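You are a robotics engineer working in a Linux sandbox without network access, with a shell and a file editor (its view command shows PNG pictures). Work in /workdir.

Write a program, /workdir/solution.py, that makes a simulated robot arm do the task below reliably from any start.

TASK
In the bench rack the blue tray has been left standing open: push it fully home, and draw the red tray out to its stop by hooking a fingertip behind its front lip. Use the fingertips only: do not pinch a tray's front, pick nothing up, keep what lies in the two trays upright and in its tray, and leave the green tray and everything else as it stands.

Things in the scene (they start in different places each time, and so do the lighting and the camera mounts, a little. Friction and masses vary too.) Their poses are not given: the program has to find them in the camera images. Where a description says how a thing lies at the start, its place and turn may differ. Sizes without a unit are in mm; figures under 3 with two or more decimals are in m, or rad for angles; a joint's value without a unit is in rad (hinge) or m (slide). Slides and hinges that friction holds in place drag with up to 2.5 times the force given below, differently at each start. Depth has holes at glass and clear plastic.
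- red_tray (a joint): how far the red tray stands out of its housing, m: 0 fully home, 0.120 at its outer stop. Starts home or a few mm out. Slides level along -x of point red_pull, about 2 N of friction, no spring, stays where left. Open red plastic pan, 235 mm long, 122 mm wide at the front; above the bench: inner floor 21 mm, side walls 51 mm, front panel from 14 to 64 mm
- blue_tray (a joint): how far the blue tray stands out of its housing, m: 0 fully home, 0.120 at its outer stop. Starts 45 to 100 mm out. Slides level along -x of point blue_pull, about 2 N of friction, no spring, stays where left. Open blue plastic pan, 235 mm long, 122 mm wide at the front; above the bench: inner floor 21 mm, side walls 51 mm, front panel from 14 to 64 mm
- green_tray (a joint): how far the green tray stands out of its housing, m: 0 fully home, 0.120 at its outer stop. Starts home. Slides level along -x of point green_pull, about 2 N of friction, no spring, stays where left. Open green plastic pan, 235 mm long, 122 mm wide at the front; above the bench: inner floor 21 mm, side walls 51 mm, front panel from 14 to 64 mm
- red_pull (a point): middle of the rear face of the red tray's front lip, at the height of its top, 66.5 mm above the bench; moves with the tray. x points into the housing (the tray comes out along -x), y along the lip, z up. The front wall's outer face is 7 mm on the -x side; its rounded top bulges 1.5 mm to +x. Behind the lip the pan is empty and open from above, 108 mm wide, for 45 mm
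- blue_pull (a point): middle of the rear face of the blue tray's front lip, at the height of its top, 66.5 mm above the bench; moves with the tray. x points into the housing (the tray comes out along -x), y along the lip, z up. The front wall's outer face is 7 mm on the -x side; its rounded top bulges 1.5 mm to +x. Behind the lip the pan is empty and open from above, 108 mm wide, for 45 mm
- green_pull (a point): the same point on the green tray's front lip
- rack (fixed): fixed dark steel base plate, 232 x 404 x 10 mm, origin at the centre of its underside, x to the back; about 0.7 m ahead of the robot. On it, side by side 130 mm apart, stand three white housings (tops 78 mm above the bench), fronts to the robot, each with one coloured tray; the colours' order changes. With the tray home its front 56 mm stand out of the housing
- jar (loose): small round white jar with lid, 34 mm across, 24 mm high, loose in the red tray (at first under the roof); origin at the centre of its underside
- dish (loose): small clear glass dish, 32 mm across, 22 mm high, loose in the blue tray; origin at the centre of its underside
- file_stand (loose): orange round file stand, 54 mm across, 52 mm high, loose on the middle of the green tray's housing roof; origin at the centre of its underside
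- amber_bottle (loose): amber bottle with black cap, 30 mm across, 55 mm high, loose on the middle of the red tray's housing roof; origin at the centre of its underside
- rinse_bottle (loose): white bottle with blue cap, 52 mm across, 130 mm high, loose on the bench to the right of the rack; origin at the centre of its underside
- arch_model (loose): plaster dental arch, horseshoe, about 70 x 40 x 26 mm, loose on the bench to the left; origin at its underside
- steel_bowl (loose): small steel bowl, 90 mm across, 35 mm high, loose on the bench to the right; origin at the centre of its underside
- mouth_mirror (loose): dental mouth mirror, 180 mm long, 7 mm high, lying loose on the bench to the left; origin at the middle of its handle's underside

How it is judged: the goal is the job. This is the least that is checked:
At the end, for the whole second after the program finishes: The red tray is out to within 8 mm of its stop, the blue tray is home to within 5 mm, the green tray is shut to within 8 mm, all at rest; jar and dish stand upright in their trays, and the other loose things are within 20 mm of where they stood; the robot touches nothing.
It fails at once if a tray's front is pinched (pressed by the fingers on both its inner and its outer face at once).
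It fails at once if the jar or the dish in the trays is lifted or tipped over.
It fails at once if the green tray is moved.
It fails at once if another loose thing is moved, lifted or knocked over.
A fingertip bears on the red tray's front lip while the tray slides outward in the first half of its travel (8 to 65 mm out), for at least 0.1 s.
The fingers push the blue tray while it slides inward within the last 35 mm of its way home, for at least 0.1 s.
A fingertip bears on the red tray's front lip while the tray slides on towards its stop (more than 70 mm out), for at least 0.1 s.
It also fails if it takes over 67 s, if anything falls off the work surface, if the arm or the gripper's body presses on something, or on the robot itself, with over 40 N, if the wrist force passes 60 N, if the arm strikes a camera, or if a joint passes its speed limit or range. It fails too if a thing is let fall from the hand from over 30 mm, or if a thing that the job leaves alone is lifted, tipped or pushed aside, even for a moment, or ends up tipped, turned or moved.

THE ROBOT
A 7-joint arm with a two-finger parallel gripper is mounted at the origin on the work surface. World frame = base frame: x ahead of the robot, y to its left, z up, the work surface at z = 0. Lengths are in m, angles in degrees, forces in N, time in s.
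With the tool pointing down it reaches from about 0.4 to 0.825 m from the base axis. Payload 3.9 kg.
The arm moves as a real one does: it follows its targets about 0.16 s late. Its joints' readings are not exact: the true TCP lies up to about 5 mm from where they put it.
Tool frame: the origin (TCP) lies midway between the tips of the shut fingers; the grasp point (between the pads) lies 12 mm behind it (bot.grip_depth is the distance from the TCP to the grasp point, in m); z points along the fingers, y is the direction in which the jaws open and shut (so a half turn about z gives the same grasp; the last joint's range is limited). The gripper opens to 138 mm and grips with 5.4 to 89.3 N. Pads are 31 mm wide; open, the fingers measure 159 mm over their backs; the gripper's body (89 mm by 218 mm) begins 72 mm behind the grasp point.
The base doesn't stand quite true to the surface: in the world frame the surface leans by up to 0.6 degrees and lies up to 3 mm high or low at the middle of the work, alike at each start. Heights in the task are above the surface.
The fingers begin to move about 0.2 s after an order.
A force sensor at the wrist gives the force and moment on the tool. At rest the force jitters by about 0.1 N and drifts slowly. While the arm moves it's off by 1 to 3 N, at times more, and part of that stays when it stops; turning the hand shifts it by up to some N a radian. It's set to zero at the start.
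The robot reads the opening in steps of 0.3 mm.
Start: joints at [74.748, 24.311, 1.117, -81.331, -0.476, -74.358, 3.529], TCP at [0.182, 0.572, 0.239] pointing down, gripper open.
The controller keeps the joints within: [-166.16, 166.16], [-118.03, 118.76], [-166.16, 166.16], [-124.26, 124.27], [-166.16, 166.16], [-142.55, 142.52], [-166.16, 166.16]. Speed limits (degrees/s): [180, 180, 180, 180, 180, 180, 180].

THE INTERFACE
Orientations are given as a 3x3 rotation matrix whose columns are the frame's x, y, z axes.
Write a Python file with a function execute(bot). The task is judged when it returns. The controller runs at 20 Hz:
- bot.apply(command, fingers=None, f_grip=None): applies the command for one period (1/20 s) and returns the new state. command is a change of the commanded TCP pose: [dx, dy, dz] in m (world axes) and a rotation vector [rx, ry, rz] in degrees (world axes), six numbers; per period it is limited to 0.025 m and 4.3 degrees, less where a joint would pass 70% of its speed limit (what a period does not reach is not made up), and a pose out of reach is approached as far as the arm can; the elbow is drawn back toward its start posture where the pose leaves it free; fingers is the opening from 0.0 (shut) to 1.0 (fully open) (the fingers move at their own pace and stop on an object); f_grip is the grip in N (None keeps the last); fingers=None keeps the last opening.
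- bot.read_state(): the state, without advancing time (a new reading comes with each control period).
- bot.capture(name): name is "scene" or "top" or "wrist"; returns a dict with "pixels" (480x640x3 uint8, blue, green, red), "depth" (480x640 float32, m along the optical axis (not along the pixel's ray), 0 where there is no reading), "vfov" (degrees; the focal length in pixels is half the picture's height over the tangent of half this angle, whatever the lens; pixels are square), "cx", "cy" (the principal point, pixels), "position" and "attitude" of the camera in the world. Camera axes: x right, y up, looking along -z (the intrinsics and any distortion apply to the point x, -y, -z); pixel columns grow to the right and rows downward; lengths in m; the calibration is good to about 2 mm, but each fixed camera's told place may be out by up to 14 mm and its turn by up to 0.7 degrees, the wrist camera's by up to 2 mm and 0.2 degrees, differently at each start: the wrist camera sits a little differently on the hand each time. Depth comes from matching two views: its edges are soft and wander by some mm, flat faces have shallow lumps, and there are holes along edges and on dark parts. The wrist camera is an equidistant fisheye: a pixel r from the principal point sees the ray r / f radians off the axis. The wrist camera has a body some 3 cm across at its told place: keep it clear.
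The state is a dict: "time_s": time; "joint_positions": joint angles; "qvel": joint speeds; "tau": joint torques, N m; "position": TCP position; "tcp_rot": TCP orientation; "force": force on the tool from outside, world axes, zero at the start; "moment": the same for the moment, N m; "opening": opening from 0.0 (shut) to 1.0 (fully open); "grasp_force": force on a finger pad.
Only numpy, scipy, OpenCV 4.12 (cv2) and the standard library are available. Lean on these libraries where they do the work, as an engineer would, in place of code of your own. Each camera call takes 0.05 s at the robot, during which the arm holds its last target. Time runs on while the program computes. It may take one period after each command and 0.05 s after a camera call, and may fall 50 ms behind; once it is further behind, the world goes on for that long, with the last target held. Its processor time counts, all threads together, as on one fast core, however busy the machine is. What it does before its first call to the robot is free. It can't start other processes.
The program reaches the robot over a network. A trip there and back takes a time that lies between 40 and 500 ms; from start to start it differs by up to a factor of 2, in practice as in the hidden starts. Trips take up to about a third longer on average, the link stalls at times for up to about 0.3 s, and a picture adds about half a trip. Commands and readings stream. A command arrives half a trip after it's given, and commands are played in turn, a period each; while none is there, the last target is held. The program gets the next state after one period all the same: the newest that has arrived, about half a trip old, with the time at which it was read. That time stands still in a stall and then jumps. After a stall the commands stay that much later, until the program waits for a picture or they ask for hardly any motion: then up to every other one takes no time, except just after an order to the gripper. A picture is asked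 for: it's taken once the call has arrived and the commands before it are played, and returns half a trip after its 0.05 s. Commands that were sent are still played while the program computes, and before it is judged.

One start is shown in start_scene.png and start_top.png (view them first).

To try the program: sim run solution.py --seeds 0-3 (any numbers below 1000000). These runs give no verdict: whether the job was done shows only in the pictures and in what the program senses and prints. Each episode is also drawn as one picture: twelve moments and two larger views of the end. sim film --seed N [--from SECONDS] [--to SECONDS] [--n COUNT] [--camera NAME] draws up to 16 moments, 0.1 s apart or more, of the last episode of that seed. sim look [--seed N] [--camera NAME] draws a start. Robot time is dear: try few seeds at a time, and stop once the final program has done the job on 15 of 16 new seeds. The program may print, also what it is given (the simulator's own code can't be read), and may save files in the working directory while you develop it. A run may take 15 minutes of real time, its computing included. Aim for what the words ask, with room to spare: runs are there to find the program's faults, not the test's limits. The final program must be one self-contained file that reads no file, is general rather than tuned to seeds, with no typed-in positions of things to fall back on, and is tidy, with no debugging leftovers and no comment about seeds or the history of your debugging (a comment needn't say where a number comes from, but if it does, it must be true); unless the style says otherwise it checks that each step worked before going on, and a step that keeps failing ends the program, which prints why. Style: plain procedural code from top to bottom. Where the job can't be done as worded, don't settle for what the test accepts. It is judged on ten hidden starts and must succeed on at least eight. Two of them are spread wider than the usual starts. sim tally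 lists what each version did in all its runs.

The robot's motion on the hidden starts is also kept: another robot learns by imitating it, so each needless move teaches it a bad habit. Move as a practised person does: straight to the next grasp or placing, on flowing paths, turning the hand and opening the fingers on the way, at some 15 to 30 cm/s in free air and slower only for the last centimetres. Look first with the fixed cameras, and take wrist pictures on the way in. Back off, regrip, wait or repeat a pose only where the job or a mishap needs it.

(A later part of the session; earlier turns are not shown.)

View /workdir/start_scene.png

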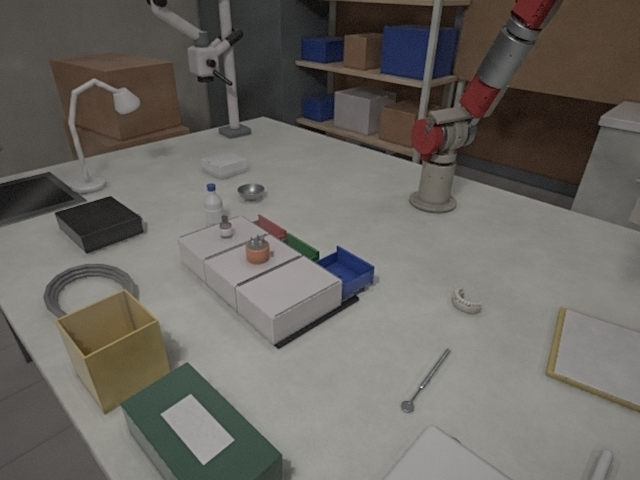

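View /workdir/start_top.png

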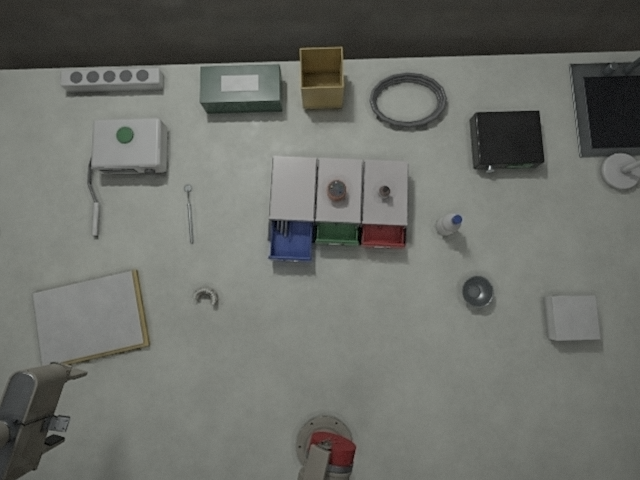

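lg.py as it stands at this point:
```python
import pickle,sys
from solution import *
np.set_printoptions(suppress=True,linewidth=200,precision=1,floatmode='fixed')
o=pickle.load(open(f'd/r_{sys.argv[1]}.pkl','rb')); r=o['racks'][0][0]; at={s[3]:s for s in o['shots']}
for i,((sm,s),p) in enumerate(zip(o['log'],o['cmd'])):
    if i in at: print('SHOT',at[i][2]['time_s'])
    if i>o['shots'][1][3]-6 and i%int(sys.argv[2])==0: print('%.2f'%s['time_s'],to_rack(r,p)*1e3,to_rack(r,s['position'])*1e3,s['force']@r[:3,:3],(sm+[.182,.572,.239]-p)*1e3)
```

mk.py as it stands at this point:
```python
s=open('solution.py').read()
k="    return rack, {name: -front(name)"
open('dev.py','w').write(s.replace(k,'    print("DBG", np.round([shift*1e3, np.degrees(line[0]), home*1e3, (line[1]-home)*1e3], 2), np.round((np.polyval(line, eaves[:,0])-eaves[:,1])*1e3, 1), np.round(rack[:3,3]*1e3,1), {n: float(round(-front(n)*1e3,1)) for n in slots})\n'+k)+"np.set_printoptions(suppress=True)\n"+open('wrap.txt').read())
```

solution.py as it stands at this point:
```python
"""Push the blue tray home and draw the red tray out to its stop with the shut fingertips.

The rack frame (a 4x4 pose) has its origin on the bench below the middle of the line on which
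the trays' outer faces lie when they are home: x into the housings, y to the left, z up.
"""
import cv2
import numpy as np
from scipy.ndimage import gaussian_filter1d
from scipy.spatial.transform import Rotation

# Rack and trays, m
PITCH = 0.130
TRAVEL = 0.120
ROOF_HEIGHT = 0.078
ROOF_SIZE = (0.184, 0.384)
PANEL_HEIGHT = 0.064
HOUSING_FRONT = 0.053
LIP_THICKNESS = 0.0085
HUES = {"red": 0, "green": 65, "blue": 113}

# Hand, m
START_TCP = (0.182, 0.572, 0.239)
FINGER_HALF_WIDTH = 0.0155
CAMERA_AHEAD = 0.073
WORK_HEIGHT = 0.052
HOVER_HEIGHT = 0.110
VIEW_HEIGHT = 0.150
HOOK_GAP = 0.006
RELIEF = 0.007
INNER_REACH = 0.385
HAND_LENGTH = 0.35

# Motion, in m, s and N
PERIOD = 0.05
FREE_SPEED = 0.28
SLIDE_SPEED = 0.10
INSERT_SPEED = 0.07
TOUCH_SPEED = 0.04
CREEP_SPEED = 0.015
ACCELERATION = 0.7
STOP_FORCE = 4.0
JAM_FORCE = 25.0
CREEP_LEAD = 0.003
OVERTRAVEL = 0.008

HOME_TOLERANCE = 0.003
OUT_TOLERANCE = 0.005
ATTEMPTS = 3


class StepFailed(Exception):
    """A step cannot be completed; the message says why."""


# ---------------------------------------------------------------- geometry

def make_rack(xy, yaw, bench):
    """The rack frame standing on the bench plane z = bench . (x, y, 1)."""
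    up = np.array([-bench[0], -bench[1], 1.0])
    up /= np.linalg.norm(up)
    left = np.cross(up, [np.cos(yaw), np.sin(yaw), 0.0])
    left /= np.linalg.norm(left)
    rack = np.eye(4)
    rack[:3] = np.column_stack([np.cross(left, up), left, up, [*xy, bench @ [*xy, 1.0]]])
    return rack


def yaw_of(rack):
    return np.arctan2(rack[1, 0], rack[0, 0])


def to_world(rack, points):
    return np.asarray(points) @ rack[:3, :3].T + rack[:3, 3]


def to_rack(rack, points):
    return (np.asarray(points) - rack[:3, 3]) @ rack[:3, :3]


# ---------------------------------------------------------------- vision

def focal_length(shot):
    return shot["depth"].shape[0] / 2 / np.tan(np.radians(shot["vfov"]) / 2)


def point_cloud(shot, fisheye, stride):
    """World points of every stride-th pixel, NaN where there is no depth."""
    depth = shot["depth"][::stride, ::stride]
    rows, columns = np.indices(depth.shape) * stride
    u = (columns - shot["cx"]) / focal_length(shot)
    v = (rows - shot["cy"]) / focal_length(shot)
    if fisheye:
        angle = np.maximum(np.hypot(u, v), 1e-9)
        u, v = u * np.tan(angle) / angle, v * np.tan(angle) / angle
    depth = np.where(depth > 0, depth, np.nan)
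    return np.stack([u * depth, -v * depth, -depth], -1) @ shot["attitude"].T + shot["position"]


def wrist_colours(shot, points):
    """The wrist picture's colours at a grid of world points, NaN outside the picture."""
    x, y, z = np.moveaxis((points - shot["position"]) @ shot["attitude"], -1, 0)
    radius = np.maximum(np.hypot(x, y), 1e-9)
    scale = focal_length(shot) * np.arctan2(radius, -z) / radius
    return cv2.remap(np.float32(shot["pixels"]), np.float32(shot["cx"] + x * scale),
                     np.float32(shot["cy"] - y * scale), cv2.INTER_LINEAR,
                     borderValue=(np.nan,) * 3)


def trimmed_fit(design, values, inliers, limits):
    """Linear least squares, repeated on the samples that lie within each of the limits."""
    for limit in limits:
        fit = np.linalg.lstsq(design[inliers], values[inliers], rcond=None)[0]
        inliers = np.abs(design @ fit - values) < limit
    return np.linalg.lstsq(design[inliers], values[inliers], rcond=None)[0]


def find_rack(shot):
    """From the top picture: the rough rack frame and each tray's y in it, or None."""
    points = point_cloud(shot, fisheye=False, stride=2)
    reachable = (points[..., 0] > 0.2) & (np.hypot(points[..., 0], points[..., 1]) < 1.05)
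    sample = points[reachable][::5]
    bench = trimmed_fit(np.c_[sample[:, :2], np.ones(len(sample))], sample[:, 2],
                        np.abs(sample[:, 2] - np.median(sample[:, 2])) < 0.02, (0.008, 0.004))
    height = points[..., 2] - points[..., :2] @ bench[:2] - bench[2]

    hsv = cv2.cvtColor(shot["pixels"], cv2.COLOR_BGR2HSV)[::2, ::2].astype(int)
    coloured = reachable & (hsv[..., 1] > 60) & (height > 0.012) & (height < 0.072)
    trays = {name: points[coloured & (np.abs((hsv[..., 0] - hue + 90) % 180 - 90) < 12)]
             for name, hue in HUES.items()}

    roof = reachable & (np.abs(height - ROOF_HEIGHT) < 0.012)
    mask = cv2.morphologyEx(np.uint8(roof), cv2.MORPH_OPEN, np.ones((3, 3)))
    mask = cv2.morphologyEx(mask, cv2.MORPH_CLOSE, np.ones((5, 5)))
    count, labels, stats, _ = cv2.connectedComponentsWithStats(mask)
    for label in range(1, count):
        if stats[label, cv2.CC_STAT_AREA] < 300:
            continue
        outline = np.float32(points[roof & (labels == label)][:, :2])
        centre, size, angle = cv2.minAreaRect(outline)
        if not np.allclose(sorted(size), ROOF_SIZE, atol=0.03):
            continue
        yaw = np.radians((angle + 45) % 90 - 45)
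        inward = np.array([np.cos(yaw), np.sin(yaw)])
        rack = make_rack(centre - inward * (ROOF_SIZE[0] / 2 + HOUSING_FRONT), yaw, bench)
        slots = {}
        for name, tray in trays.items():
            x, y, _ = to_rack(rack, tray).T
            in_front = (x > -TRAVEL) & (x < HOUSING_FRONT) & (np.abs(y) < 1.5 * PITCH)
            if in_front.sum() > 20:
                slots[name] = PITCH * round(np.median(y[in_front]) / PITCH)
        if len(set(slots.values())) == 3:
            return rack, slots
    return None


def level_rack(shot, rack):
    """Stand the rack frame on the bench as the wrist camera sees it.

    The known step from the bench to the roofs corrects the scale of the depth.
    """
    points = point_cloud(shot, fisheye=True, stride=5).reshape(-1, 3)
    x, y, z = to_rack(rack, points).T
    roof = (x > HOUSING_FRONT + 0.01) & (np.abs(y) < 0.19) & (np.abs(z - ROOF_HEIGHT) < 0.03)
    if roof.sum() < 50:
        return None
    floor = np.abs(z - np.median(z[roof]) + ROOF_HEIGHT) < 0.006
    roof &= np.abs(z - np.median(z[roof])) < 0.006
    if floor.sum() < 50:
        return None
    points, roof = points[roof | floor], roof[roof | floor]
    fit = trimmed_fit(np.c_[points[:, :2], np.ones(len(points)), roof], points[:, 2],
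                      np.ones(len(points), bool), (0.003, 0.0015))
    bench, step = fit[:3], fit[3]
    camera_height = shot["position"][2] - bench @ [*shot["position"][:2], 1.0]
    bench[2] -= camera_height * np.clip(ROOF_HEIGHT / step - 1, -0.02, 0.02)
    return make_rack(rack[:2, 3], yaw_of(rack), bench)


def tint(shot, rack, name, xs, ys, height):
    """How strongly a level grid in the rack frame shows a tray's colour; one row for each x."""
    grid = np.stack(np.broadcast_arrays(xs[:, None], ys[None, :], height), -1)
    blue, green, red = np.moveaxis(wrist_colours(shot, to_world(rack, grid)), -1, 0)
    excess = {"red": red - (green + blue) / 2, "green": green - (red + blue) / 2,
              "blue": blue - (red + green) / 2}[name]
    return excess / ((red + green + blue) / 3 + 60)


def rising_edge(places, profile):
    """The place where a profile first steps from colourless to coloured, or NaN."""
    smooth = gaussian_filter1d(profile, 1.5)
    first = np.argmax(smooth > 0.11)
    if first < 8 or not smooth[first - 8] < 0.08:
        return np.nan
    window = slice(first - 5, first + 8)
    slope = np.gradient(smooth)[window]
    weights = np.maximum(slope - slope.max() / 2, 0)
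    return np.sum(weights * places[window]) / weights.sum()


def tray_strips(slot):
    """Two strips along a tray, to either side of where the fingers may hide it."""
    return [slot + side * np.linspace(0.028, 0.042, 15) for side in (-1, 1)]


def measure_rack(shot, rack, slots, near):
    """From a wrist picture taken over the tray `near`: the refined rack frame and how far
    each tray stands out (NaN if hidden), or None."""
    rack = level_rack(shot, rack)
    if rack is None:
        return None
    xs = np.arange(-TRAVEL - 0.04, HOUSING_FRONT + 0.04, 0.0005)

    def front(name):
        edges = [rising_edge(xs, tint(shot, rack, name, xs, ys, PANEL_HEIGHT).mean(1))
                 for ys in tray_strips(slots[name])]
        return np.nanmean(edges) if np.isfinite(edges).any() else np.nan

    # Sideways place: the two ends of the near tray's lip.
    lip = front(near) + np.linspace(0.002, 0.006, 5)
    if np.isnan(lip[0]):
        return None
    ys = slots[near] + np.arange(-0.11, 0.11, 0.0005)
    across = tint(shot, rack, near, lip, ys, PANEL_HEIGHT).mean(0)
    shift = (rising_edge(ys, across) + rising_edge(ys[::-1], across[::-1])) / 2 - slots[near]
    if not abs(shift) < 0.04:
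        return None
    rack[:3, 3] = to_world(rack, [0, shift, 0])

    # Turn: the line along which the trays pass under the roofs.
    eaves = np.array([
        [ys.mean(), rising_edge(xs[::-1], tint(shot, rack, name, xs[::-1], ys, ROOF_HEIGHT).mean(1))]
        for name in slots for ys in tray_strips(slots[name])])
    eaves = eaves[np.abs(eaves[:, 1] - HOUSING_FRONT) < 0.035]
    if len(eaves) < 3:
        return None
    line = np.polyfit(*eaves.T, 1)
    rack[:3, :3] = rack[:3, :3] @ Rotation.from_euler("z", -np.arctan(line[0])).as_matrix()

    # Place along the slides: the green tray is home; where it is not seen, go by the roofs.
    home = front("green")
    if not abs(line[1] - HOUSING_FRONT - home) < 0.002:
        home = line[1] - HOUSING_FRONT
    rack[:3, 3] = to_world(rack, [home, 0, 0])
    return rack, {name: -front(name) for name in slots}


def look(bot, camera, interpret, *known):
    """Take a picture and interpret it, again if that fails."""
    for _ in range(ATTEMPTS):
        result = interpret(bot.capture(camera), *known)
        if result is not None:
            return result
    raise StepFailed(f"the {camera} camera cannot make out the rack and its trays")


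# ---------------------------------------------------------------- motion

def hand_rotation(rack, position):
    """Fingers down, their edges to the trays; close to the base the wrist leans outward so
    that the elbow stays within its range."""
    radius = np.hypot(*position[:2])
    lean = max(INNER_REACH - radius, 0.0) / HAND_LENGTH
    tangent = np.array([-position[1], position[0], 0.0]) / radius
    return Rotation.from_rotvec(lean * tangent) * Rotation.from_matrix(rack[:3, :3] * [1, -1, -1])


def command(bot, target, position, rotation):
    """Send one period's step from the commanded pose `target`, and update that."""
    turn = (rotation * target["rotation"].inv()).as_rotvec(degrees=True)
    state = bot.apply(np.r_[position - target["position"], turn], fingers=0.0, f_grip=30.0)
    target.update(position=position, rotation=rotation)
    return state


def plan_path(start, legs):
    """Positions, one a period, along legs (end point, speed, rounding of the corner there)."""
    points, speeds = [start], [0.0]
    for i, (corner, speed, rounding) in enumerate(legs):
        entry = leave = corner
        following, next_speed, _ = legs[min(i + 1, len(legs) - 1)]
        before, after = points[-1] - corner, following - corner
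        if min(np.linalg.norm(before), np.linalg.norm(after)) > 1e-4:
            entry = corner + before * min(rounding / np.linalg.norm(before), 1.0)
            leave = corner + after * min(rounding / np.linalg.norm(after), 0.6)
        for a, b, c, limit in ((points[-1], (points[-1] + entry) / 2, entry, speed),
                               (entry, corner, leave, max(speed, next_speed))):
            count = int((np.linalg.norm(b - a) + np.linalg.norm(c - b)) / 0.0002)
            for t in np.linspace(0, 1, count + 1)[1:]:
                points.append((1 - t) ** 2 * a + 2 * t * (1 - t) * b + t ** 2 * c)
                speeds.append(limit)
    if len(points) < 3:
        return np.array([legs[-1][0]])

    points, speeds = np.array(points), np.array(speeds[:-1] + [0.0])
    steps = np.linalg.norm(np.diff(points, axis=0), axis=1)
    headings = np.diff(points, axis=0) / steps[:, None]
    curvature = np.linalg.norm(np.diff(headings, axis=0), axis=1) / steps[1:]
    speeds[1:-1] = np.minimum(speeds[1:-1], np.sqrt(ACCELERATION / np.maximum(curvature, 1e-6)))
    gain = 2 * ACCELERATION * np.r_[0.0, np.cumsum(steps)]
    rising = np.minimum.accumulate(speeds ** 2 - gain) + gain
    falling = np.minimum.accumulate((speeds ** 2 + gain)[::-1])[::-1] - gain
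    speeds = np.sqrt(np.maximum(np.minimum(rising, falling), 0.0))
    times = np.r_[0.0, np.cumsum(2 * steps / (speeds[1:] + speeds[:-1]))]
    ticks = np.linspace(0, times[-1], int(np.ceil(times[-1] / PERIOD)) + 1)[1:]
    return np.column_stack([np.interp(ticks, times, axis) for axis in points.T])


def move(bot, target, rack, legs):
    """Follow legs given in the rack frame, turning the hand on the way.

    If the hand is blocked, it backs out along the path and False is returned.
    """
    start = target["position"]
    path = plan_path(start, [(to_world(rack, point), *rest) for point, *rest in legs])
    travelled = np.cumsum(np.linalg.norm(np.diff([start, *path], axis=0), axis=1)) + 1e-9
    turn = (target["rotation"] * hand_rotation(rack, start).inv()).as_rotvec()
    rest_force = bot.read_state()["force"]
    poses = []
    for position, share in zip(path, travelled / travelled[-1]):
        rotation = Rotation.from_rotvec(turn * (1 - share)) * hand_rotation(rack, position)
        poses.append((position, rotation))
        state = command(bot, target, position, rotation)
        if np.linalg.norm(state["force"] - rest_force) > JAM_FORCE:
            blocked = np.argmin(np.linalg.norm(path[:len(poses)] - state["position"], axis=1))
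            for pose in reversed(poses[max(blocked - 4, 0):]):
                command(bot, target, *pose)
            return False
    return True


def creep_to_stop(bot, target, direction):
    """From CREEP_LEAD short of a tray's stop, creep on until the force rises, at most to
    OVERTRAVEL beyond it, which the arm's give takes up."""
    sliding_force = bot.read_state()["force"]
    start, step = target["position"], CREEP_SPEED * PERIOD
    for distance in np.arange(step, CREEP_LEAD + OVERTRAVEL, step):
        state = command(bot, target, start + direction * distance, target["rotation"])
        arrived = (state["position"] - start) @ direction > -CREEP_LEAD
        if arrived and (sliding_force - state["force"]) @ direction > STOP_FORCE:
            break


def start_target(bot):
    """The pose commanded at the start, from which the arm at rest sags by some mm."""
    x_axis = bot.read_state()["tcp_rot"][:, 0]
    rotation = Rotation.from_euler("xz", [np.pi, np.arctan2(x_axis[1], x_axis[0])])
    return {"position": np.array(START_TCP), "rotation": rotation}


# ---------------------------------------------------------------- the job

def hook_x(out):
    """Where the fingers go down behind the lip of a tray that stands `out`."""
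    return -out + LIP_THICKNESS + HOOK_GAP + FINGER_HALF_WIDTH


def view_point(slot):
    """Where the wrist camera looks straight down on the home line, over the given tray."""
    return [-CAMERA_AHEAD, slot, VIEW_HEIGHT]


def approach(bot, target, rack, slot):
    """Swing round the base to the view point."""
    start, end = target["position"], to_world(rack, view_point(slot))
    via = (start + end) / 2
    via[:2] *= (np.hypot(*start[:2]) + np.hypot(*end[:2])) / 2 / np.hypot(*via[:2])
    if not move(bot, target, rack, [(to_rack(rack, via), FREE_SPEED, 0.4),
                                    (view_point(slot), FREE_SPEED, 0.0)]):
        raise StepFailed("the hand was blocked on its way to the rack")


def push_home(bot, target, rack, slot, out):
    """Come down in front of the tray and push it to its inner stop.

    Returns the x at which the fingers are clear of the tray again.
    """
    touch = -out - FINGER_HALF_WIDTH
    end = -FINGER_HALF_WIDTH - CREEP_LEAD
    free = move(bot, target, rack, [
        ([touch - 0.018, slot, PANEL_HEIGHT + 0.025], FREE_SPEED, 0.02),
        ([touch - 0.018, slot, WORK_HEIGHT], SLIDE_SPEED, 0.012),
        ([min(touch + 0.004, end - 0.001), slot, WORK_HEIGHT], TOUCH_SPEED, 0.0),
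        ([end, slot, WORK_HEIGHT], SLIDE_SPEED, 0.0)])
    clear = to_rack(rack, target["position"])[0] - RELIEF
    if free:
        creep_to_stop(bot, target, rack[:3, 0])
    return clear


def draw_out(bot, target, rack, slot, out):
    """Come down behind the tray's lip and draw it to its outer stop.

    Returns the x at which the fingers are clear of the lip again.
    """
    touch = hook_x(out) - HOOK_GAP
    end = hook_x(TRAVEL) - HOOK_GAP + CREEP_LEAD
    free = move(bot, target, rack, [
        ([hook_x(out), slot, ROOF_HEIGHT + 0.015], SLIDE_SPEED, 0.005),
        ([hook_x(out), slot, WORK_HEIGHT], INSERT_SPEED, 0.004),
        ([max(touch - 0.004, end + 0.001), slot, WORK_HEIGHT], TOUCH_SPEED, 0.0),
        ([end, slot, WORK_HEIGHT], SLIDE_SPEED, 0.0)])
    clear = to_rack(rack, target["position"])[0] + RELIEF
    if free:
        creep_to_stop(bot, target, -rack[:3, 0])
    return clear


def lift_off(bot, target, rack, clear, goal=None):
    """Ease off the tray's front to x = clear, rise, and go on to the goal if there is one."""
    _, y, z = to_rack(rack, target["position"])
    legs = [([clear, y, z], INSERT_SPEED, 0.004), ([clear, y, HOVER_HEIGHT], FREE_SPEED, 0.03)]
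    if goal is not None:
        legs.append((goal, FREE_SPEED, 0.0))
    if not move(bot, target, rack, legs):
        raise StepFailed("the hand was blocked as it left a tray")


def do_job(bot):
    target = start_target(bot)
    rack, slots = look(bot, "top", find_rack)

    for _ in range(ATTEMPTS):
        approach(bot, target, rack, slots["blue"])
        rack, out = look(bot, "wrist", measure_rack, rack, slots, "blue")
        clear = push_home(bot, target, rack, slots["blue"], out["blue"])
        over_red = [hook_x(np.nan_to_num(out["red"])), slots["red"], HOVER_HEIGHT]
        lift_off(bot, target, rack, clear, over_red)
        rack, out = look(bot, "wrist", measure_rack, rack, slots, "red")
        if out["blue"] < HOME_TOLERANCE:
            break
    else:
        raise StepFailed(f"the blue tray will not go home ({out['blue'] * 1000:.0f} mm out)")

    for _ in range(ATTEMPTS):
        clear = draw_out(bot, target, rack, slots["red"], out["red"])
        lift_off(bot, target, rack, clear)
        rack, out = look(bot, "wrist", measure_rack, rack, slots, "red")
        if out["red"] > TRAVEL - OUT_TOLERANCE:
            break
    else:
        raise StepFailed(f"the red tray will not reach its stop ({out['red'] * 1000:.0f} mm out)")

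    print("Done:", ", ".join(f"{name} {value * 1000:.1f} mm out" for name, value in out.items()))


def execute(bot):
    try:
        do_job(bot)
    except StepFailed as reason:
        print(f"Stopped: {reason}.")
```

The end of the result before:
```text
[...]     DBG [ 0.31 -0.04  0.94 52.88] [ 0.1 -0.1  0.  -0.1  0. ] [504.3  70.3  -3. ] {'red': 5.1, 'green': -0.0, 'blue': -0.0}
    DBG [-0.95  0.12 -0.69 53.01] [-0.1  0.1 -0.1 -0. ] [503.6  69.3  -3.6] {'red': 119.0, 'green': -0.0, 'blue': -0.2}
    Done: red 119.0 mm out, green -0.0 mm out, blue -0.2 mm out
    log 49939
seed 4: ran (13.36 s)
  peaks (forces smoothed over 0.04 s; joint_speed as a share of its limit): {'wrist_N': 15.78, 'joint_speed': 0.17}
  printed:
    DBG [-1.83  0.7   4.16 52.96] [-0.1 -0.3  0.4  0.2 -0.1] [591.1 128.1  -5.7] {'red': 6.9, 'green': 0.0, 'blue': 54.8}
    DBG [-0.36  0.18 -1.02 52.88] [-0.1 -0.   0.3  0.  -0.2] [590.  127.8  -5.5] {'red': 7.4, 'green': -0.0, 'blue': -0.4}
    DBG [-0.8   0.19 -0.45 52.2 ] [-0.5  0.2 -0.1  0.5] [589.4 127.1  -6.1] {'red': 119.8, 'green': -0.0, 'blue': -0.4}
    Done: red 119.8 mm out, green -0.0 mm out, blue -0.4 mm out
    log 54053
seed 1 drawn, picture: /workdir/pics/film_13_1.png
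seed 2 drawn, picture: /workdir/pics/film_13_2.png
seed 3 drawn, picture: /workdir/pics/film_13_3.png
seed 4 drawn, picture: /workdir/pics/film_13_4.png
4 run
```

```bash
cd /workdir; python3 lg.py 85520 2 | cut -d']' -f1-3; python3 lg.py 49939 2| cut -d']' -f1-3; sim tally; ls -la . pics
```

View /workdir/pics/film_13_2.png

```text
SHOT 0.2333
3.58 [ -58.6 -116.8  167.2] [-69.4 -55.6 172.1] [-0.3 -0.1  0.2
3.68 [ -58.1 -123.7  166.7] [-66.1 -83.7 170.2] [-0.9 -1.7  0.3
SHOT 3.9583
4.00 [ -58.4 -124.6  165.9] [ -62.8 -127.5  167.7] [-0.7 -0.5 -0.2
4.10 [ -61.7 -125.1  159.8] [ -60.7 -126.6  167.1] [-0.6 -0.6 -0.2
4.21 [ -68.2 -125.9  147.5] [ -59.5 -124.6  166.2] [-1.4 -0.2 -0.0
4.30 [ -78.1 -127.2  129.2] [ -58.4 -122.8  165.5] [-0.7 -0.2  1.6
4.40 [ -90.3 -128.8  106.3] [ -57.3 -121.5  157.9] [0.9 1.9 1.7
4.48 [ -97.8 -129.8   86.0] [ -65.9 -123.8  146.0] [-1.5  0.1  0.9
4.61 [ -99.6 -130.0   71.1] [ -78.4 -126.6  122.4] [-0.4 -1.1  0.7
4.72 [ -99.4 -130.0   61.0] [ -90.4 -127.4  100.9] [-1.3 -0.7  0.7
4.73 [ -95.3 -130.0   53.9] [ -91.9 -127.4   97.7] [-1.5 -0.1  0.5
4.90 [ -88.0 -130.0   52.0] [ -97.1 -128.2   72.5] [-1.1 -0.6 -1.1
5.00 [ -84.0 -130.0   52.0] [ -98.0 -128.4   64.8] [-1.3 -0.3 -1.5
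5.11 [ -80.0 -130.0   52.0] [ -97.0 -129.2   59.6] [-1.0 -1.0 -0.7
5.21 [ -75.4 -130.0   52.0] [ -95.0 -129.3   53.5] [-0.9 -0.8 -0.8
5.30 [ -66.2 -130.0   52.0] [ -93.8 -128.4   50.6] [-2.5  0.2 -0.2
5.41 [ -56.2 -130.0   52.0] [ -85.8 -129.7   50.5] [-1.4  0.2 -0.1
5.52 [ -46.2 -130.0   52.0] [ -79.1 -130.2   51.0] [-2.4 -2.3  0.0
5.60 [ -36.3 -130.0   52.0] [ -78.6 -129.3   50.9] [-7.0  0.3  4.3
5.71 [ -26.3 -130.0   52.0] [ -69.4 -129.4   50.7] [-4.2  0.7  1.6
5.81 [ -19.4 -130.0   52.0] [ -58.8 -129.3   50.7] [-5.2  0.8  0.7
5.92 [ -17.8 -130.0   52.0] [ -47.0 -129.2   50.7] [-5.3  0.1 -0.2
6.01 [ -16.3 -130.0   52.0] [ -37.3 -129.1   50.8] [-5.3  1.1 -0.9
6.11 [ -14.8 -130.0   52.0] [ -27.4 -129.0   50.8] [-4.2  1.5 -1.9
6.21 [ -13.3 -130.0   52.0] [ -21.5 -129.0   50.8] [-4.0  1.8 -2.9
6.31 [ -11.8 -130.0   52.0] [ -19.0 -129.0   50.8] [-4.4  2.2 -3.3
6.41 [ -10.3 -130.0   52.0] [ -17.0 -129.3   51.1] [-4.6  2.1 -3.0
6.51 [  -8.8 -130.0   52.0] [ -15.2 -129.5   51.3] [-4.8  2.3 -2.6
6.62 [  -8.9 -130.0   52.0] [ -13.4 -129.7   51.5] [-4.8  2.3 -2.7
6.68 [ -14.8 -130.0   52.0] [ -12.7 -129.8   51.5] [-6.3  2.8 -1.4
6.82 [ -21.7 -130.0   52.0] [ -12.7 -129.8   51.5] [-8.7  3.7  2.1
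6.90 [ -25.4 -130.0   54.8] [ -12.7 -129.8   51.5] [-10.3   3.9   4.2
7.02 [ -25.5 -130.0   64.1] [ -12.7 -129.8   51.4] [-11.8   5.4   9.2
7.08 [ -25.5 -130.0   80.1] [ -12.7 -130.1   51.2] [-6.4  4.3  3.4
7.18 [ -24.5 -127.3   95.8] [ -12.8 -133.1   51.5] [-0.9 -0.6 -0.0
7.32 [ -21.7 -120.0  105.1] [ -19.5 -134.2   56.7] [-1.8 -0.8 -1.5
7.41 [ -16.8 -107.5  109.7] [ -25.0 -133.0   65.6] [-1.2 -1.0 -0.6
7.48 [ -9.4 -88.3 110.0] [ -28.4 -131.9   75.1] [-1.1 -0.7 -1.0
7.59 [  0.2 -63.5 110.0] [ -28.9 -129.9   90.1] [-0.7 -0.8  0.9
7.71 [  9.7 -38.8 110.0] [ -24.7 -124.0  102.2] [-1.8 -2.6  0.2
7.81 [ 17.1 -19.8 110.0] [ -17.6 -107.9  106.9] [-1.6 -1.2  0.4
7.90 [ 22.0  -7.1 110.0] [-10.8 -90.2 108.4] [-2.3 -2.3 -0.6
8.01 [ 24.4  -0.8 110.0] [ -0.1 -64.3 111.5] [-0.9 -0.3  0.6
SHOT 8.4
8.45 [ 24.7   0.0 109.2] [ 24.7   0.0 111.5] [-0.3 -0.3 -0.4
8.53 [ 24.4   0.3 102.5] [ 24.7  -0.1 110.8] [-0.7 -0.5 -0.1
8.64 [24.0  0.6 92.7] [ 24.7   0.4 109.7] [-0.6 -1.0 -0.0
8.75 [24.0  0.6 84.7] [ 25.2   1.0 106.7] [-0.8 -0.5 -0.4
8.85 [24.0  0.6 77.8] [ 28.6   0.9 100.0] [-1.0 -0.4  0.6
8.94 [24.0  0.6 71.0] [27.2  0.7 91.4] [-1.2 -0.2 -0.6
9.03 [24.0  0.6 64.1] [24.5  0.5 84.4] [-1.5 -0.9 -0.6
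9.14 [24.0  0.6 57.3] [23.6  0.4 76.2] [-0.6 -0.9 -0.4
9.24 [22.4  0.6 52.3] [23.8  0.3 69.2] [-0.7 -0.1 -0.5
9.35 [18.0  0.6 51.7] [23.7  0.3 61.8] [-0.5 -0.1 -0.0
9.45 [14.1  0.6 51.7] [23.6  0.3 56.0] [-0.7 -0.4 -0.4
9.54 [ 7.0  0.6 51.7] [23.0  0.2 52.9] [-0.4 -0.7  0.1
9.62 [-2.8  0.6 51.7] [19.3  0.3 50.3] [-1.7 -0.3  2.1
9.75 [-12.6   0.6  51.7] [16.6  0.1 49.7] [ 5.5 -0.2  3.9
9.84 [-22.4   0.6  51.7] [ 9.8  0.0 49.6] [3.2 0.4 4.3
9.93 [-32.2   0.7  51.7] [ 4.3  0.1 49.7] [ 5.0 -1.3  3.0
10.04 [-42.0   0.7  51.7] [-5.3  0.2 49.4] [ 3.9 -1.1  3.2
10.13 [-51.8   0.7  51.7] [-13.9   0.1  49.3] [ 4.2 -1.5  2.5
10.24 [-61.6   0.7  51.7] [-24.5   0.0  49.3] [ 3.6 -1.7  2.1
10.34 [-71.4   0.7  51.7] [-34.2  -0.0  49.4] [ 6.6 -1.1 -0.3
10.45 [-81.2   0.7  51.8] [-44.9  -0.1  49.4] [ 4.5 -1.1  0.1
10.54 [-90.3   0.7  51.8] [-53.9  -0.2  49.5] [ 4.5 -1.2 -0.5
10.64 [-93.7   0.7  51.8] [-63.7  -0.3  49.5] [ 4.9 -1.2 -1.3
10.73 [-95.2   0.7  51.8] [-72.8  -0.4  49.6] [ 4.4 -1.3 -1.4
10.83 [-96.7   0.7  51.8] [-82.3  -0.5  49.6] [ 3.6 -2.2 -1.5
10.94 [-98.2   0.7  51.8] [-89.6  -0.5  49.7] [ 3.7 -1.8 -3.3
11.05 [-99.7   0.7  51.8] [-93.6  -0.5  49.9] [ 4.0 -1.4 -5.3
11.16 [-101.2    0.7   51.8] [-95.4  -0.5  50.4] [ 5.2 -1.3 -6.2
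11.24 [-102.7    0.7   51.8] [-95.4  -0.4  50.8] [ 7.0 -1.9 -8.0
11.33 [-104.2    0.7   51.8] [-95.5  -0.4  50.9] [  8.8  -1.5 -10.1
11.45 [-100.8    0.7   51.8] [-95.6  -0.4  51.1] [ 11.4  -2.0 -12.5
11.53 [-94.0   0.7  51.8] [-95.6  -0.5  51.2] [ 13.3  -2.0 -14.3
11.65 [-88.0   0.7  52.5] [-95.7  -0.4  51.3] [ 14.7  -2.3 -16.1
11.76 [-86.7   0.7  58.2] [-95.7  -0.5  51.3] [ 14.4  -1.9 -16.8
11.84 [-86.7   0.7  70.7] [-95.4  -0.3  51.9] [ 7.0 -1.4 -7.4
11.95 [-86.7   0.7  88.7] [-95.1  -0.4  52.6] [ 1.5 -0.5 -2.4
12.06 [-86.7   0.7 102.2] [-94.3   0.3  56.0] [-0.7 -0.5 -1.5
12.15 [-86.7   0.7 108.9] [-92.6   0.6  64.2] [-0.6  0.0 -1.3
SHOT 0.175
2.52 [-73.3   1.5 169.6] [-85.5  64.6 178.0] [-0.4 -0.8 -0.3
2.62 [-71.8  -5.2 168.9] [-79.8  38.9 177.0] [ 1.2 -1.0 -1.2
SHOT 2.9417
2.99 [-72.1  -6.0 168.1] [-71.4  -8.9 171.2] [ 0.3 -0.7 -0.7
3.08 [-75.4  -5.5 162.1] [-71.5  -8.6 170.1] [ 0.0 -0.7 -0.8
3.16 [-82.1  -4.6 150.2] [-71.6  -7.6 169.3] [ 0.3 -0.7 -0.6
3.28 [-92.1  -3.3 132.3] [-72.4  -5.6 166.5] [ 1.2 -0.7 -0.3
3.40 [-104.9   -1.6  109.7] [-76.6  -4.4 159.2] [ 0.3 -0.9  0.4
3.47 [-113.8   -0.4   89.3] [-80.8  -4.2 151.5] [ 0.5 -0.5  0.2
3.58 [-116.4   -0.0   73.4] [-91.3  -3.9 132.8] [-0.6 -0.6 -0.4
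3.69 [-116.5    0.0   63.0] [-102.0   -2.5  112.7] [ 0.4 -0.6  0.1
3.80 [-113.4    0.0   54.9] [-113.3   -0.0   91.9] [ 0.4 -0.1 -1.2
3.90 [-106.1   -0.0   52.1] [-118.2    2.9   76.3] [-0.0  0.6 -0.7
3.99 [-101.8   -0.0   52.0] [-118.8    2.8   65.6] [-0.3 -0.9 -0.6
4.09 [-97.8   0.0  52.0] [-115.4    2.5   57.2] [ 0.0 -0.3  0.2
4.17 [-93.7  -0.0  52.0] [-112.0    0.8   52.1] [ 0.6 -0.4 -1.1
4.28 [-85.5  -0.0  52.0] [-109.4   -0.4   50.3] [ 0.3 -0.7 -1.6
4.39 [-75.6  -0.0  52.0] [-100.1   -0.3   50.8] [-0.0 -0.9 -0.4
4.50 [-65.7  -0.0  52.0] [-96.8  -0.3  51.0] [-4.2 -0.7  0.8
4.59 [-55.9  -0.0  52.0] [-91.6  -0.3  50.7] [-5.0 -0.0  3.3
4.67 [-46.0  -0.0  52.0] [-83.2  -0.3  50.7] [-5.1  0.2  2.0
4.79 [-36.1   0.0  52.0] [-71.1  -0.1  50.7] [-4.7  0.1  0.8
4.87 [-26.2  -0.0  52.0] [-63.1  -0.1  50.7] [-4.8  0.9 -0.4
5.00 [-19.4  -0.0  52.0] [-49.1   0.1  50.7] [-4.7  0.0 -2.0
5.10 [-17.8  -0.0  52.0] [-38.9   0.2  50.8] [-4.6 -1.0 -2.5
5.20 [-16.3   0.0  52.0] [-29.0   0.3  50.8] [-4.2 -0.2 -3.8
5.29 [-14.8  -0.0  52.0] [-22.7   0.3  50.9] [-3.3  0.2 -4.8
5.40 [-13.3   0.0  52.0] [-19.4   0.3  51.0] [-4.0  0.4 -4.3
5.48 [-11.8  -0.0  52.0] [-17.6   0.3  51.2] [-4.1  0.3 -4.3
5.60 [-10.3   0.0  52.0] [-15.5   0.2  51.4] [-4.0  0.5 -4.4
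5.69 [-8.8  0.0 52.0] [-14.0   0.2  51.5] [-4.1  0.7 -4.4
5.79 [-8.9  0.0 52.0] [-13.9   0.2  51.5] [-7.3  1.0 -0.5
5.89 [-14.8   0.0  52.0] [-13.9   0.2  51.5] [-9.9  1.3  2.4
5.98 [-21.7   0.0  52.0] [-13.9   0.2  51.5] [-12.1   1.5   5.5
6.10 [-25.4  -0.0  54.8] [-13.9   0.2  51.4] [-14.0   1.0  11.0
6.19 [-25.5   0.0  64.1] [-13.9   0.2  51.4] [-7.7  0.3  4.5
6.28 [-25.5  -0.0  80.1] [-14.0   0.1  51.4] [-1.4  0.6 -2.5
6.40 [-24.5  -2.7  95.8] [-15.4  -1.7  55.7] [ 0.8 -0.4 -1.7
6.49 [-21.7 -10.0 105.1] [-19.6  -1.8  63.3] [ 0.4 -0.8 -0.9
6.60 [-16.8 -22.5 109.7] [-27.4  -1.5  76.4] [ 0.1  0.1 -0.1
6.70 [ -9.4 -41.7 110.0] [-27.6  -3.3  90.2] [ 0.0  0.8 -0.1
6.78 [  0.2 -66.5 110.0] [-24.5  -8.8  99.3] [ 0.4 -0.0 -0.2
6.88 [  9.7 -91.2 110.0] [-19.4 -19.8 105.7] [-0.1  0.4 -0.6
6.98 [  17.1 -110.2  110.0] [-12.2 -36.8 110.5] [-0.3  0.6  0.4
7.08 [  22.0 -122.9  110.0] [ -2.6 -59.5 112.2] [ 0.7 -0.3 -0.4
7.20 [  24.4 -129.2  110.0] [  8.0 -87.4 112.8] [ 0.4 -1.1 -0.7
SHOT 7.5167
7.58 [  24.8 -130.0  109.2] [  24.2 -131.6  111.3] [ 0.4 -1.2 -0.6
7.66 [  25.3 -129.9  102.5] [  24.5 -131.0  110.6] [ 0.3 -0.8 -0.6
7.76 [  26.0 -129.8   92.7] [  24.7 -129.9  110.0] [ 0.2 -0.8 -0.3
7.87 [  26.0 -129.8   84.9] [  25.0 -127.8  108.2] [-0.1 -1.3  0.2
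7.95 [  26.0 -129.8   78.0] [  26.8 -125.4  104.5] [-1.4 -0.3  0.9
8.07 [  26.0 -129.8   71.1] [  31.2 -126.8   94.7] [ 1.2 -1.1  0.3
8.18 [  26.0 -129.8   64.3] [  27.3 -128.4   85.3] [ 0.2 -1.2 -1.0
8.27 [  26.0 -129.8   57.4] [  25.9 -129.0   78.4] [-0.2 -0.5 -0.2
8.38 [  24.3 -129.8   52.6] [  25.9 -129.4   70.6] [ 0.2 -0.8 -0.2
8.43 [  19.9 -129.8   52.1] [  25.9 -129.7   66.5] [ 0.3 -1.0 -0.2
8.57 [  16.0 -129.8   52.1] [  25.7 -130.0   57.1] [ 0.8 -0.6 -1.0
8.68 [   8.7 -129.8   52.1] [  24.7 -130.4   53.3] [ 0.7 -0.5  0.3
8.77 [  -1.1 -129.8   52.2] [  20.1 -130.3   50.0] [-0.4 -0.0  1.8
8.87 [ -10.9 -129.8   52.2] [  18.1 -130.4   49.5] [ 5.4 -1.2  1.0
8.97 [ -20.7 -129.8   52.2] [   8.7 -130.4   49.7] [ 5.5 -1.6 -0.2
9.07 [ -30.5 -129.8   52.2] [  -1.2 -130.4   49.9] [ 4.4 -1.6 -3.1
9.17 [ -40.3 -129.8   52.2] [  -9.6 -130.4   50.2] [ 4.8 -1.5 -3.9
9.28 [ -50.1 -129.8   52.2] [ -19.7 -130.2   50.8] [ 4.1 -2.4 -4.2
9.37 [ -59.9 -129.8   52.2] [ -28.5 -130.2   51.2] [ 4.2 -1.4 -4.4
9.46 [ -69.7 -129.8   52.2] [ -37.5 -130.1   51.5] [ 4.3 -1.6 -4.1
9.57 [ -79.5 -129.8   52.2] [ -48.1 -130.1   51.8] [ 4.7 -2.0 -3.7
9.67 [ -88.5 -129.9   52.3] [ -57.9 -130.2   51.9] [ 4.6 -1.8 -4.2
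9.78 [ -91.9 -129.9   52.3] [ -68.6 -130.2   52.0] [ 4.3 -1.4 -4.5
9.88 [ -93.4 -129.9   52.3] [ -78.4 -130.3   52.1] [ 4.2 -2.0 -4.3
9.97 [ -94.9 -129.9   52.3] [ -86.8 -130.3   52.1] [ 3.4 -2.1 -4.4
10.07 [ -96.4 -129.9   52.3] [ -90.9 -130.3   52.0] [ 4.0 -1.7 -4.0
10.18 [ -97.9 -129.9   52.3] [ -93.0 -130.3   52.0] [ 3.9 -2.1 -3.3
10.28 [ -99.4 -129.9   52.3] [ -94.7 -130.3   52.0] [ 4.2 -2.4 -3.1
10.38 [-100.9 -129.9   52.3] [ -94.9 -130.3   52.1] [ 6.3 -2.4 -4.5
10.47 [-102.4 -129.9   52.3] [ -95.0 -130.3   52.3] [ 7.9 -2.4 -5.8
10.57 [ -99.0 -129.9   52.3] [ -95.1 -130.3   52.4] [10.0 -2.4 -7.7
10.66 [ -92.2 -129.9   52.3] [ -95.1 -130.3   52.5] [11.8 -2.7 -9.2
10.77 [ -86.2 -129.9   53.0] [ -95.1 -130.3   52.7] [ 12.8  -3.3 -10.3
10.85 [ -84.9 -129.9   58.7] [ -95.1 -130.3   52.7] [ 12.8  -3.5 -10.7
10.96 [ -84.9 -129.9   71.2] [ -94.7 -130.1   52.9] [ 5.0 -2.3 -5.2
11.06 [ -84.9 -129.9   89.2] [ -94.3 -129.7   53.7] [ 0.3 -0.8 -1.2
11.18 [ -84.8 -129.9  102.7] [ -91.5 -128.9   57.8] [ 0.3 -0.2 -2.3
11.26 [ -84.8 -129.9  109.4] [ -89.8 -128.9   66.1] [ 0.4 -0.3 -1.6
version 1, probe.py: 6 runs, on seeds 0-5; peak wrist force 1 N, highest fall 0 mm, largest shift of a thing to be left alone 0 mm
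version 2, probe2.py: 2 runs, on seeds 0-1; peak wrist force 2 N, highest fall 0 mm, largest shift of a thing to be left alone 0 mm
version 3, dev.py: 1 runs, on seeds 0; peak wrist force 10 N, highest fall 0 mm, largest shift of a thing to be left alone 0 mm
version 4, dev.py: 4 runs, on seeds 1-4; peak wrist force 23 N, highest fall 0 mm, largest shift of a thing to be left alone 0 mm
The program as it stands hasn't run.
.:
total 4632
drwxr-xr-x  4 agent agent    4096 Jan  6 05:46 .
drwxr-xr-x 23 root  root     4096 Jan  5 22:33 ..
drwxr-xr-x  2 agent agent    4096 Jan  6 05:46 d
-rw-r--r--  1 agent agent   20057 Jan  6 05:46 dev.py
-rw-r--r--  1 agent agent     503 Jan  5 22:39 lg.py
-rw-r--r--  1 agent agent 2062361 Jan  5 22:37 m.png
-rw-r--r--  1 agent agent 1827608 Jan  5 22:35 m2.png
-rw-r--r--  1 agent agent     411 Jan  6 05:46 mk.py
drwxr-xr-x  2 agent agent    4096 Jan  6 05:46 pics
-rw-r--r--  1 agent agent     438 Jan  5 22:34 probe.py
-rw-r--r--  1 agent agent    2531 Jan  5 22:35 probe2.py
-rw-r--r--  1 agent agent   19009 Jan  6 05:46 solution.py
-rw-r--r--  1 agent agent  389613 Jan  1  1970 start_scene.png
-rw-r--r--  1 agent agent  356780 Jan  1  1970 start_top.png
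-rw-r--r--  1 agent agent    1467 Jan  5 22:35 t1.py
-rw-r--r--  1 agent agent    2121 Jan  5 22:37 t2.py
-rw-r--r--  1 agent agent     465 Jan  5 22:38 t3.py
-rw-r--r--  1 agent agent     487 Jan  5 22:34 v.py
-rw-r--r--  1 agent agent     780 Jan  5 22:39 wrap.txt

pics:
total 13660
drwxr-xr-x 2 agent agent    4096 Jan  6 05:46 .
drwxr-xr-x 4 agent agent    4096 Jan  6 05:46 ..
-rw-r--r-- 1 agent agent 1760161 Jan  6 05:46 film_13_1.png
-rw-r--r-- 1 agent agent 1698352 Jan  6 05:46 film_13_2.png
-rw-r--r-- 1 agent agent 1690349 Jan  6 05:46 film_13_3.png
-rw-r--r-- 1 agent agent 1809714 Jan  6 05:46 film_13_4.png
-rw-r--r-- 1 agent agent 1731558 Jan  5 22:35 film_8_0.png
-rw-r--r-- 1 agent agent 1750442 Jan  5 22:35 film_8_1.png
-rw-r--r-- 1 agent agent 1675183 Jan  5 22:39 film_9_0.png
-rw-r--r-- 1 agent agent  351971 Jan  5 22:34 look_1.png
-rw-r--r-- 1 agent agent  346603 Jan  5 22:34 look_2.png
-rw-r--r-- 1 agent agent  353041 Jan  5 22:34 look_3.png
-rw-r--r-- 1 agent agent  402190 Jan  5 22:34 look_4.png
-rw-r--r-- 1 agent agent  391736 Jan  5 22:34 look_5.png
```

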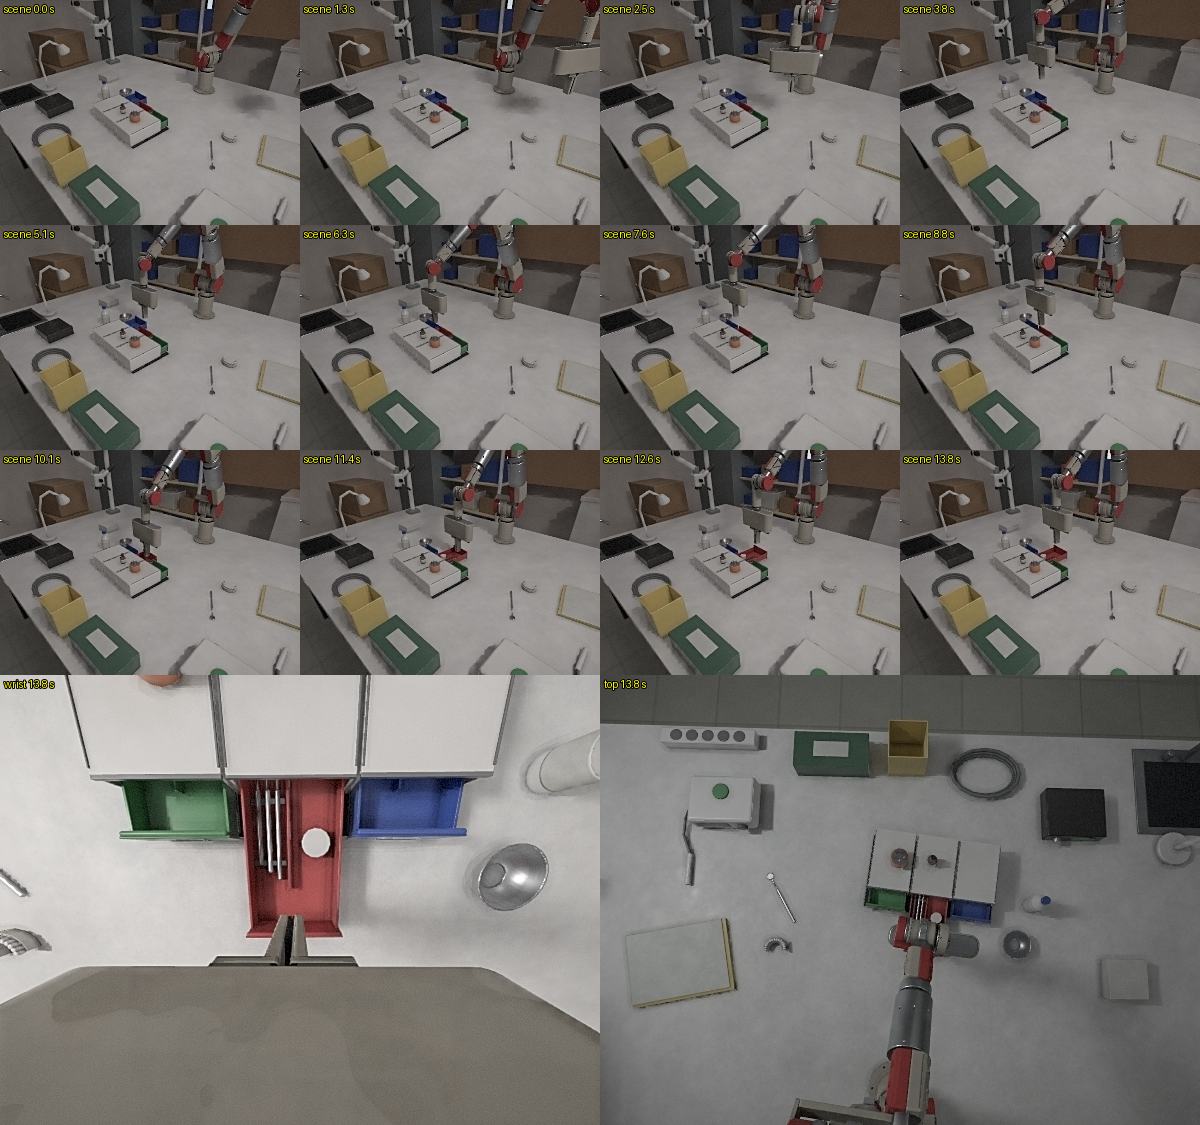

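```bash
cd /workdir; python3 - <<'E'
s=open('solution.py').read()
s=s.replace("OVERTRAVEL = 0.008","OVERTRAVEL = 0.006").replace("RELIEF = 0.007","RELIEF = 0.008").replace("HOVER_HEIGHT = 0.110","HOVER_HEIGHT = 0.115")
s=s.replace("touch = -out - FINGER_HALF_WIDTH","touch = -out - PUSH_STANDOFF").replace("end = -FINGER_HALF_WIDTH - CREEP_LEAD","end = -PUSH_STANDOFF - CREEP_LEAD")
a=s.index("# Rack and trays, m"); b=s.index("# Motion, in")
s=s[:a]+'''# Rack and trays, m
PITCH = 0.130
TRAVEL = 0.120
ROOF_HEIGHT = 0.078
ROOF_SIZE = (0.184, 0.384)          # the three roofs together
PANEL_HEIGHT = 0.064
HOUSING_FRONT = 0.053               # from the home line to the roofs' front edge
LIP_THICKNESS = 0.0085
HUES = {"red": 0, "green": 65, "blue": 113}

# Hand, m
START_TCP = (0.182, 0.572, 0.239)   # the robot's specified start
FINGER_HALF_WIDTH = 0.0155
PUSH_STANDOFF = 0.0135              # from the TCP to a tray's seen front edge while pushing it
CAMERA_AHEAD = 0.073
WORK_HEIGHT = 0.052
HOVER_HEIGHT = 0.115
VIEW_HEIGHT = 0.150
HOOK_GAP = 0.006                    # between the lip and the fingers going down behind it
RELIEF = 0.008                      # eased off a tray before rising
INNER_REACH = 0.385                 # nearer the base than this, the hand leans
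HAND_LENGTH = 0.35

'''+s[b:]
open('solution.py','w').write(s)
E
cat > t4.py <<'E'
import pickle,glob
from solution import *
rng=np.random.default_rng(0)
for f in sorted(glob.glob('d/r_*')):
    o=pickle.load(open(f,'rb')); res=[]
    for g in ([1,1,1],[.45]*3,[1.5]*3,[.9,1,1.1],[1.1,1,.9],[.85,1,1.15],[1.15,1,.85]):
        sh=[dict(s[1],pixels=np.clip(s[1]['pixels']*np.array(g)+rng.normal(0,2,(480,640,3)),0,255).astype(np.uint8)) for s in o['shots']]
        r=find_rack(sh[0])
        if r is None: res.append('TOP'); continue
        r,sl=r; v=[]
        for c,n in zip(sh[1:],('blue','red','red')):
            m=measure_rack(c,r,sl,n)
            if m is None: v.append('X'); continue
            r=m[0]; v.append('%.0f/%.0f'%(m[1]['blue']*1e3,m[1]['red']*1e3))
        res.append(' '.join(v))
    print(f,res, o['shots'][1][1]['pixels'][280:320,150:250].mean((0,1)).round())
E
python3 t4.py
python3 mk.py; cat dev.py - > fault.py <<'E'
INNER_REACH=0.42
_n={'b':0,'r':0}; _p=push_home; _d=draw_out
def push_home(*a):
    global PUSH_STANDOFF
    _n['b']+=1; PUSH_STANDOFF=0.033 if _n['b']==1 else 0.0135
    return _p(*a)
def draw_out(*a):
    global TRAVEL
    _n['r']+=1; TRAVEL=0.09 if _n['r']==1 else 0.12
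    r=_d(*a); TRAVEL=.12; return r
E
sed -i 's#d/r_%d#d/f_%d#' fault.py; sim run fault.py --seeds 3-3
```

```text
d/r_23479.pkl ['61/4 -1/4 -1/120', '62/4 -1/4 0/120', '61/4 -3/4 -1/120', 'X X X', 'X nan/4 X', 'TOP', 'X 40/4 X'] [174. 179. 182.]
d/r_49939.pkl ['83/5 0/5 -0/119', '83/6 0/5 1/120', '83/5 -0/5 -0/119', '83/nan X X', 'X 0/5 X', 'TOP', 'X nan/5 X'] [180. 187. 190.]
d/r_54053.pkl ['55/7 -0/7 -0/120', '55/7 0/7 -8/119', '54/7 1/9 X', '55/nan X X', 'X nan/8 nan/120', 'TOP', 'X 57/7 151/120'] [164. 165. 171.]
d/r_67901.pkl ['59/1 -0/1 X', '48/0 -18/-2 X', '60/2 -0/2 -0/120', '48/nan X X', 'X nan/2 X', 'TOP', 'X nan/2 X'] [204. 206. 208.]
d/r_85520.pkl ['66/5 -1/5 1/120', '66/6 -1/5 1/120', '66/5 0/6 1/120', '66/nan X X', 'X nan/5 nan/120', 'X X X', 'X 53/5 nan/120'] [202. 204. 207.]
seed 3: ran (20.52 s, 0.05 s of it while the program computed)
  peaks (forces smoothed over 0.04 s; joint_speed as a share of its limit): {'wrist_N': 15.32, 'joint_speed': 0.19}
  printed:
    DBG [ 6.57  0.53 -1.78 52.7 ] [ 0.2 -0.2  0.1  0.1 -0.1 -0.2] [503.3  70.   -3.4] {'red': 5.3, 'green': 0.0, 'blue': 83.0}
    DBG [ 0.66 -0.03  0.78 53.02] [ 0.  -0.  -0.1 -0.1  0.2] [504.1  70.6  -3. ] {'red': 5.0, 'green': -0.0, 'blue': 14.5}
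    DBG [-1.17  0.06 -0.89 52.85] [ 0.1  0.1 -0.   0.2 -0.1 -0.2] [503.2  69.5  -3.5] {'red': 5.2, 'green': -0.0, 'blue': 14.8}
    DBG [ 0.98 -0.05  0.94 52.92] [ 0.  -0.  -0.1 -0.1  0.1] [504.2  70.5  -3. ] {'red': 5.2, 'green': -0.0, 'blue': -0.0}
    DBG [-0.85  0.06 -0.21 53.02] [ 0.  -0.1  0.1 -0. ] [504.   69.6  -3.1] {'red': 94.3, 'green': 0.0, 'blue': -0.2}
    DBG [-0.29  0.01 -0.41 52.92] [ 0.2 -0.   0.1 -0.3  0. ] [503.6  69.3  -3.5] {'red': 119.1, 'green': -0.0, 'blue': -0.1}
    Done: red 119.1 mm out, green -0.0 mm out, blue -0.1 mm out
    log 49939
seed 3 drawn, picture: /workdir/pics/film_14_3.png
1 run
```

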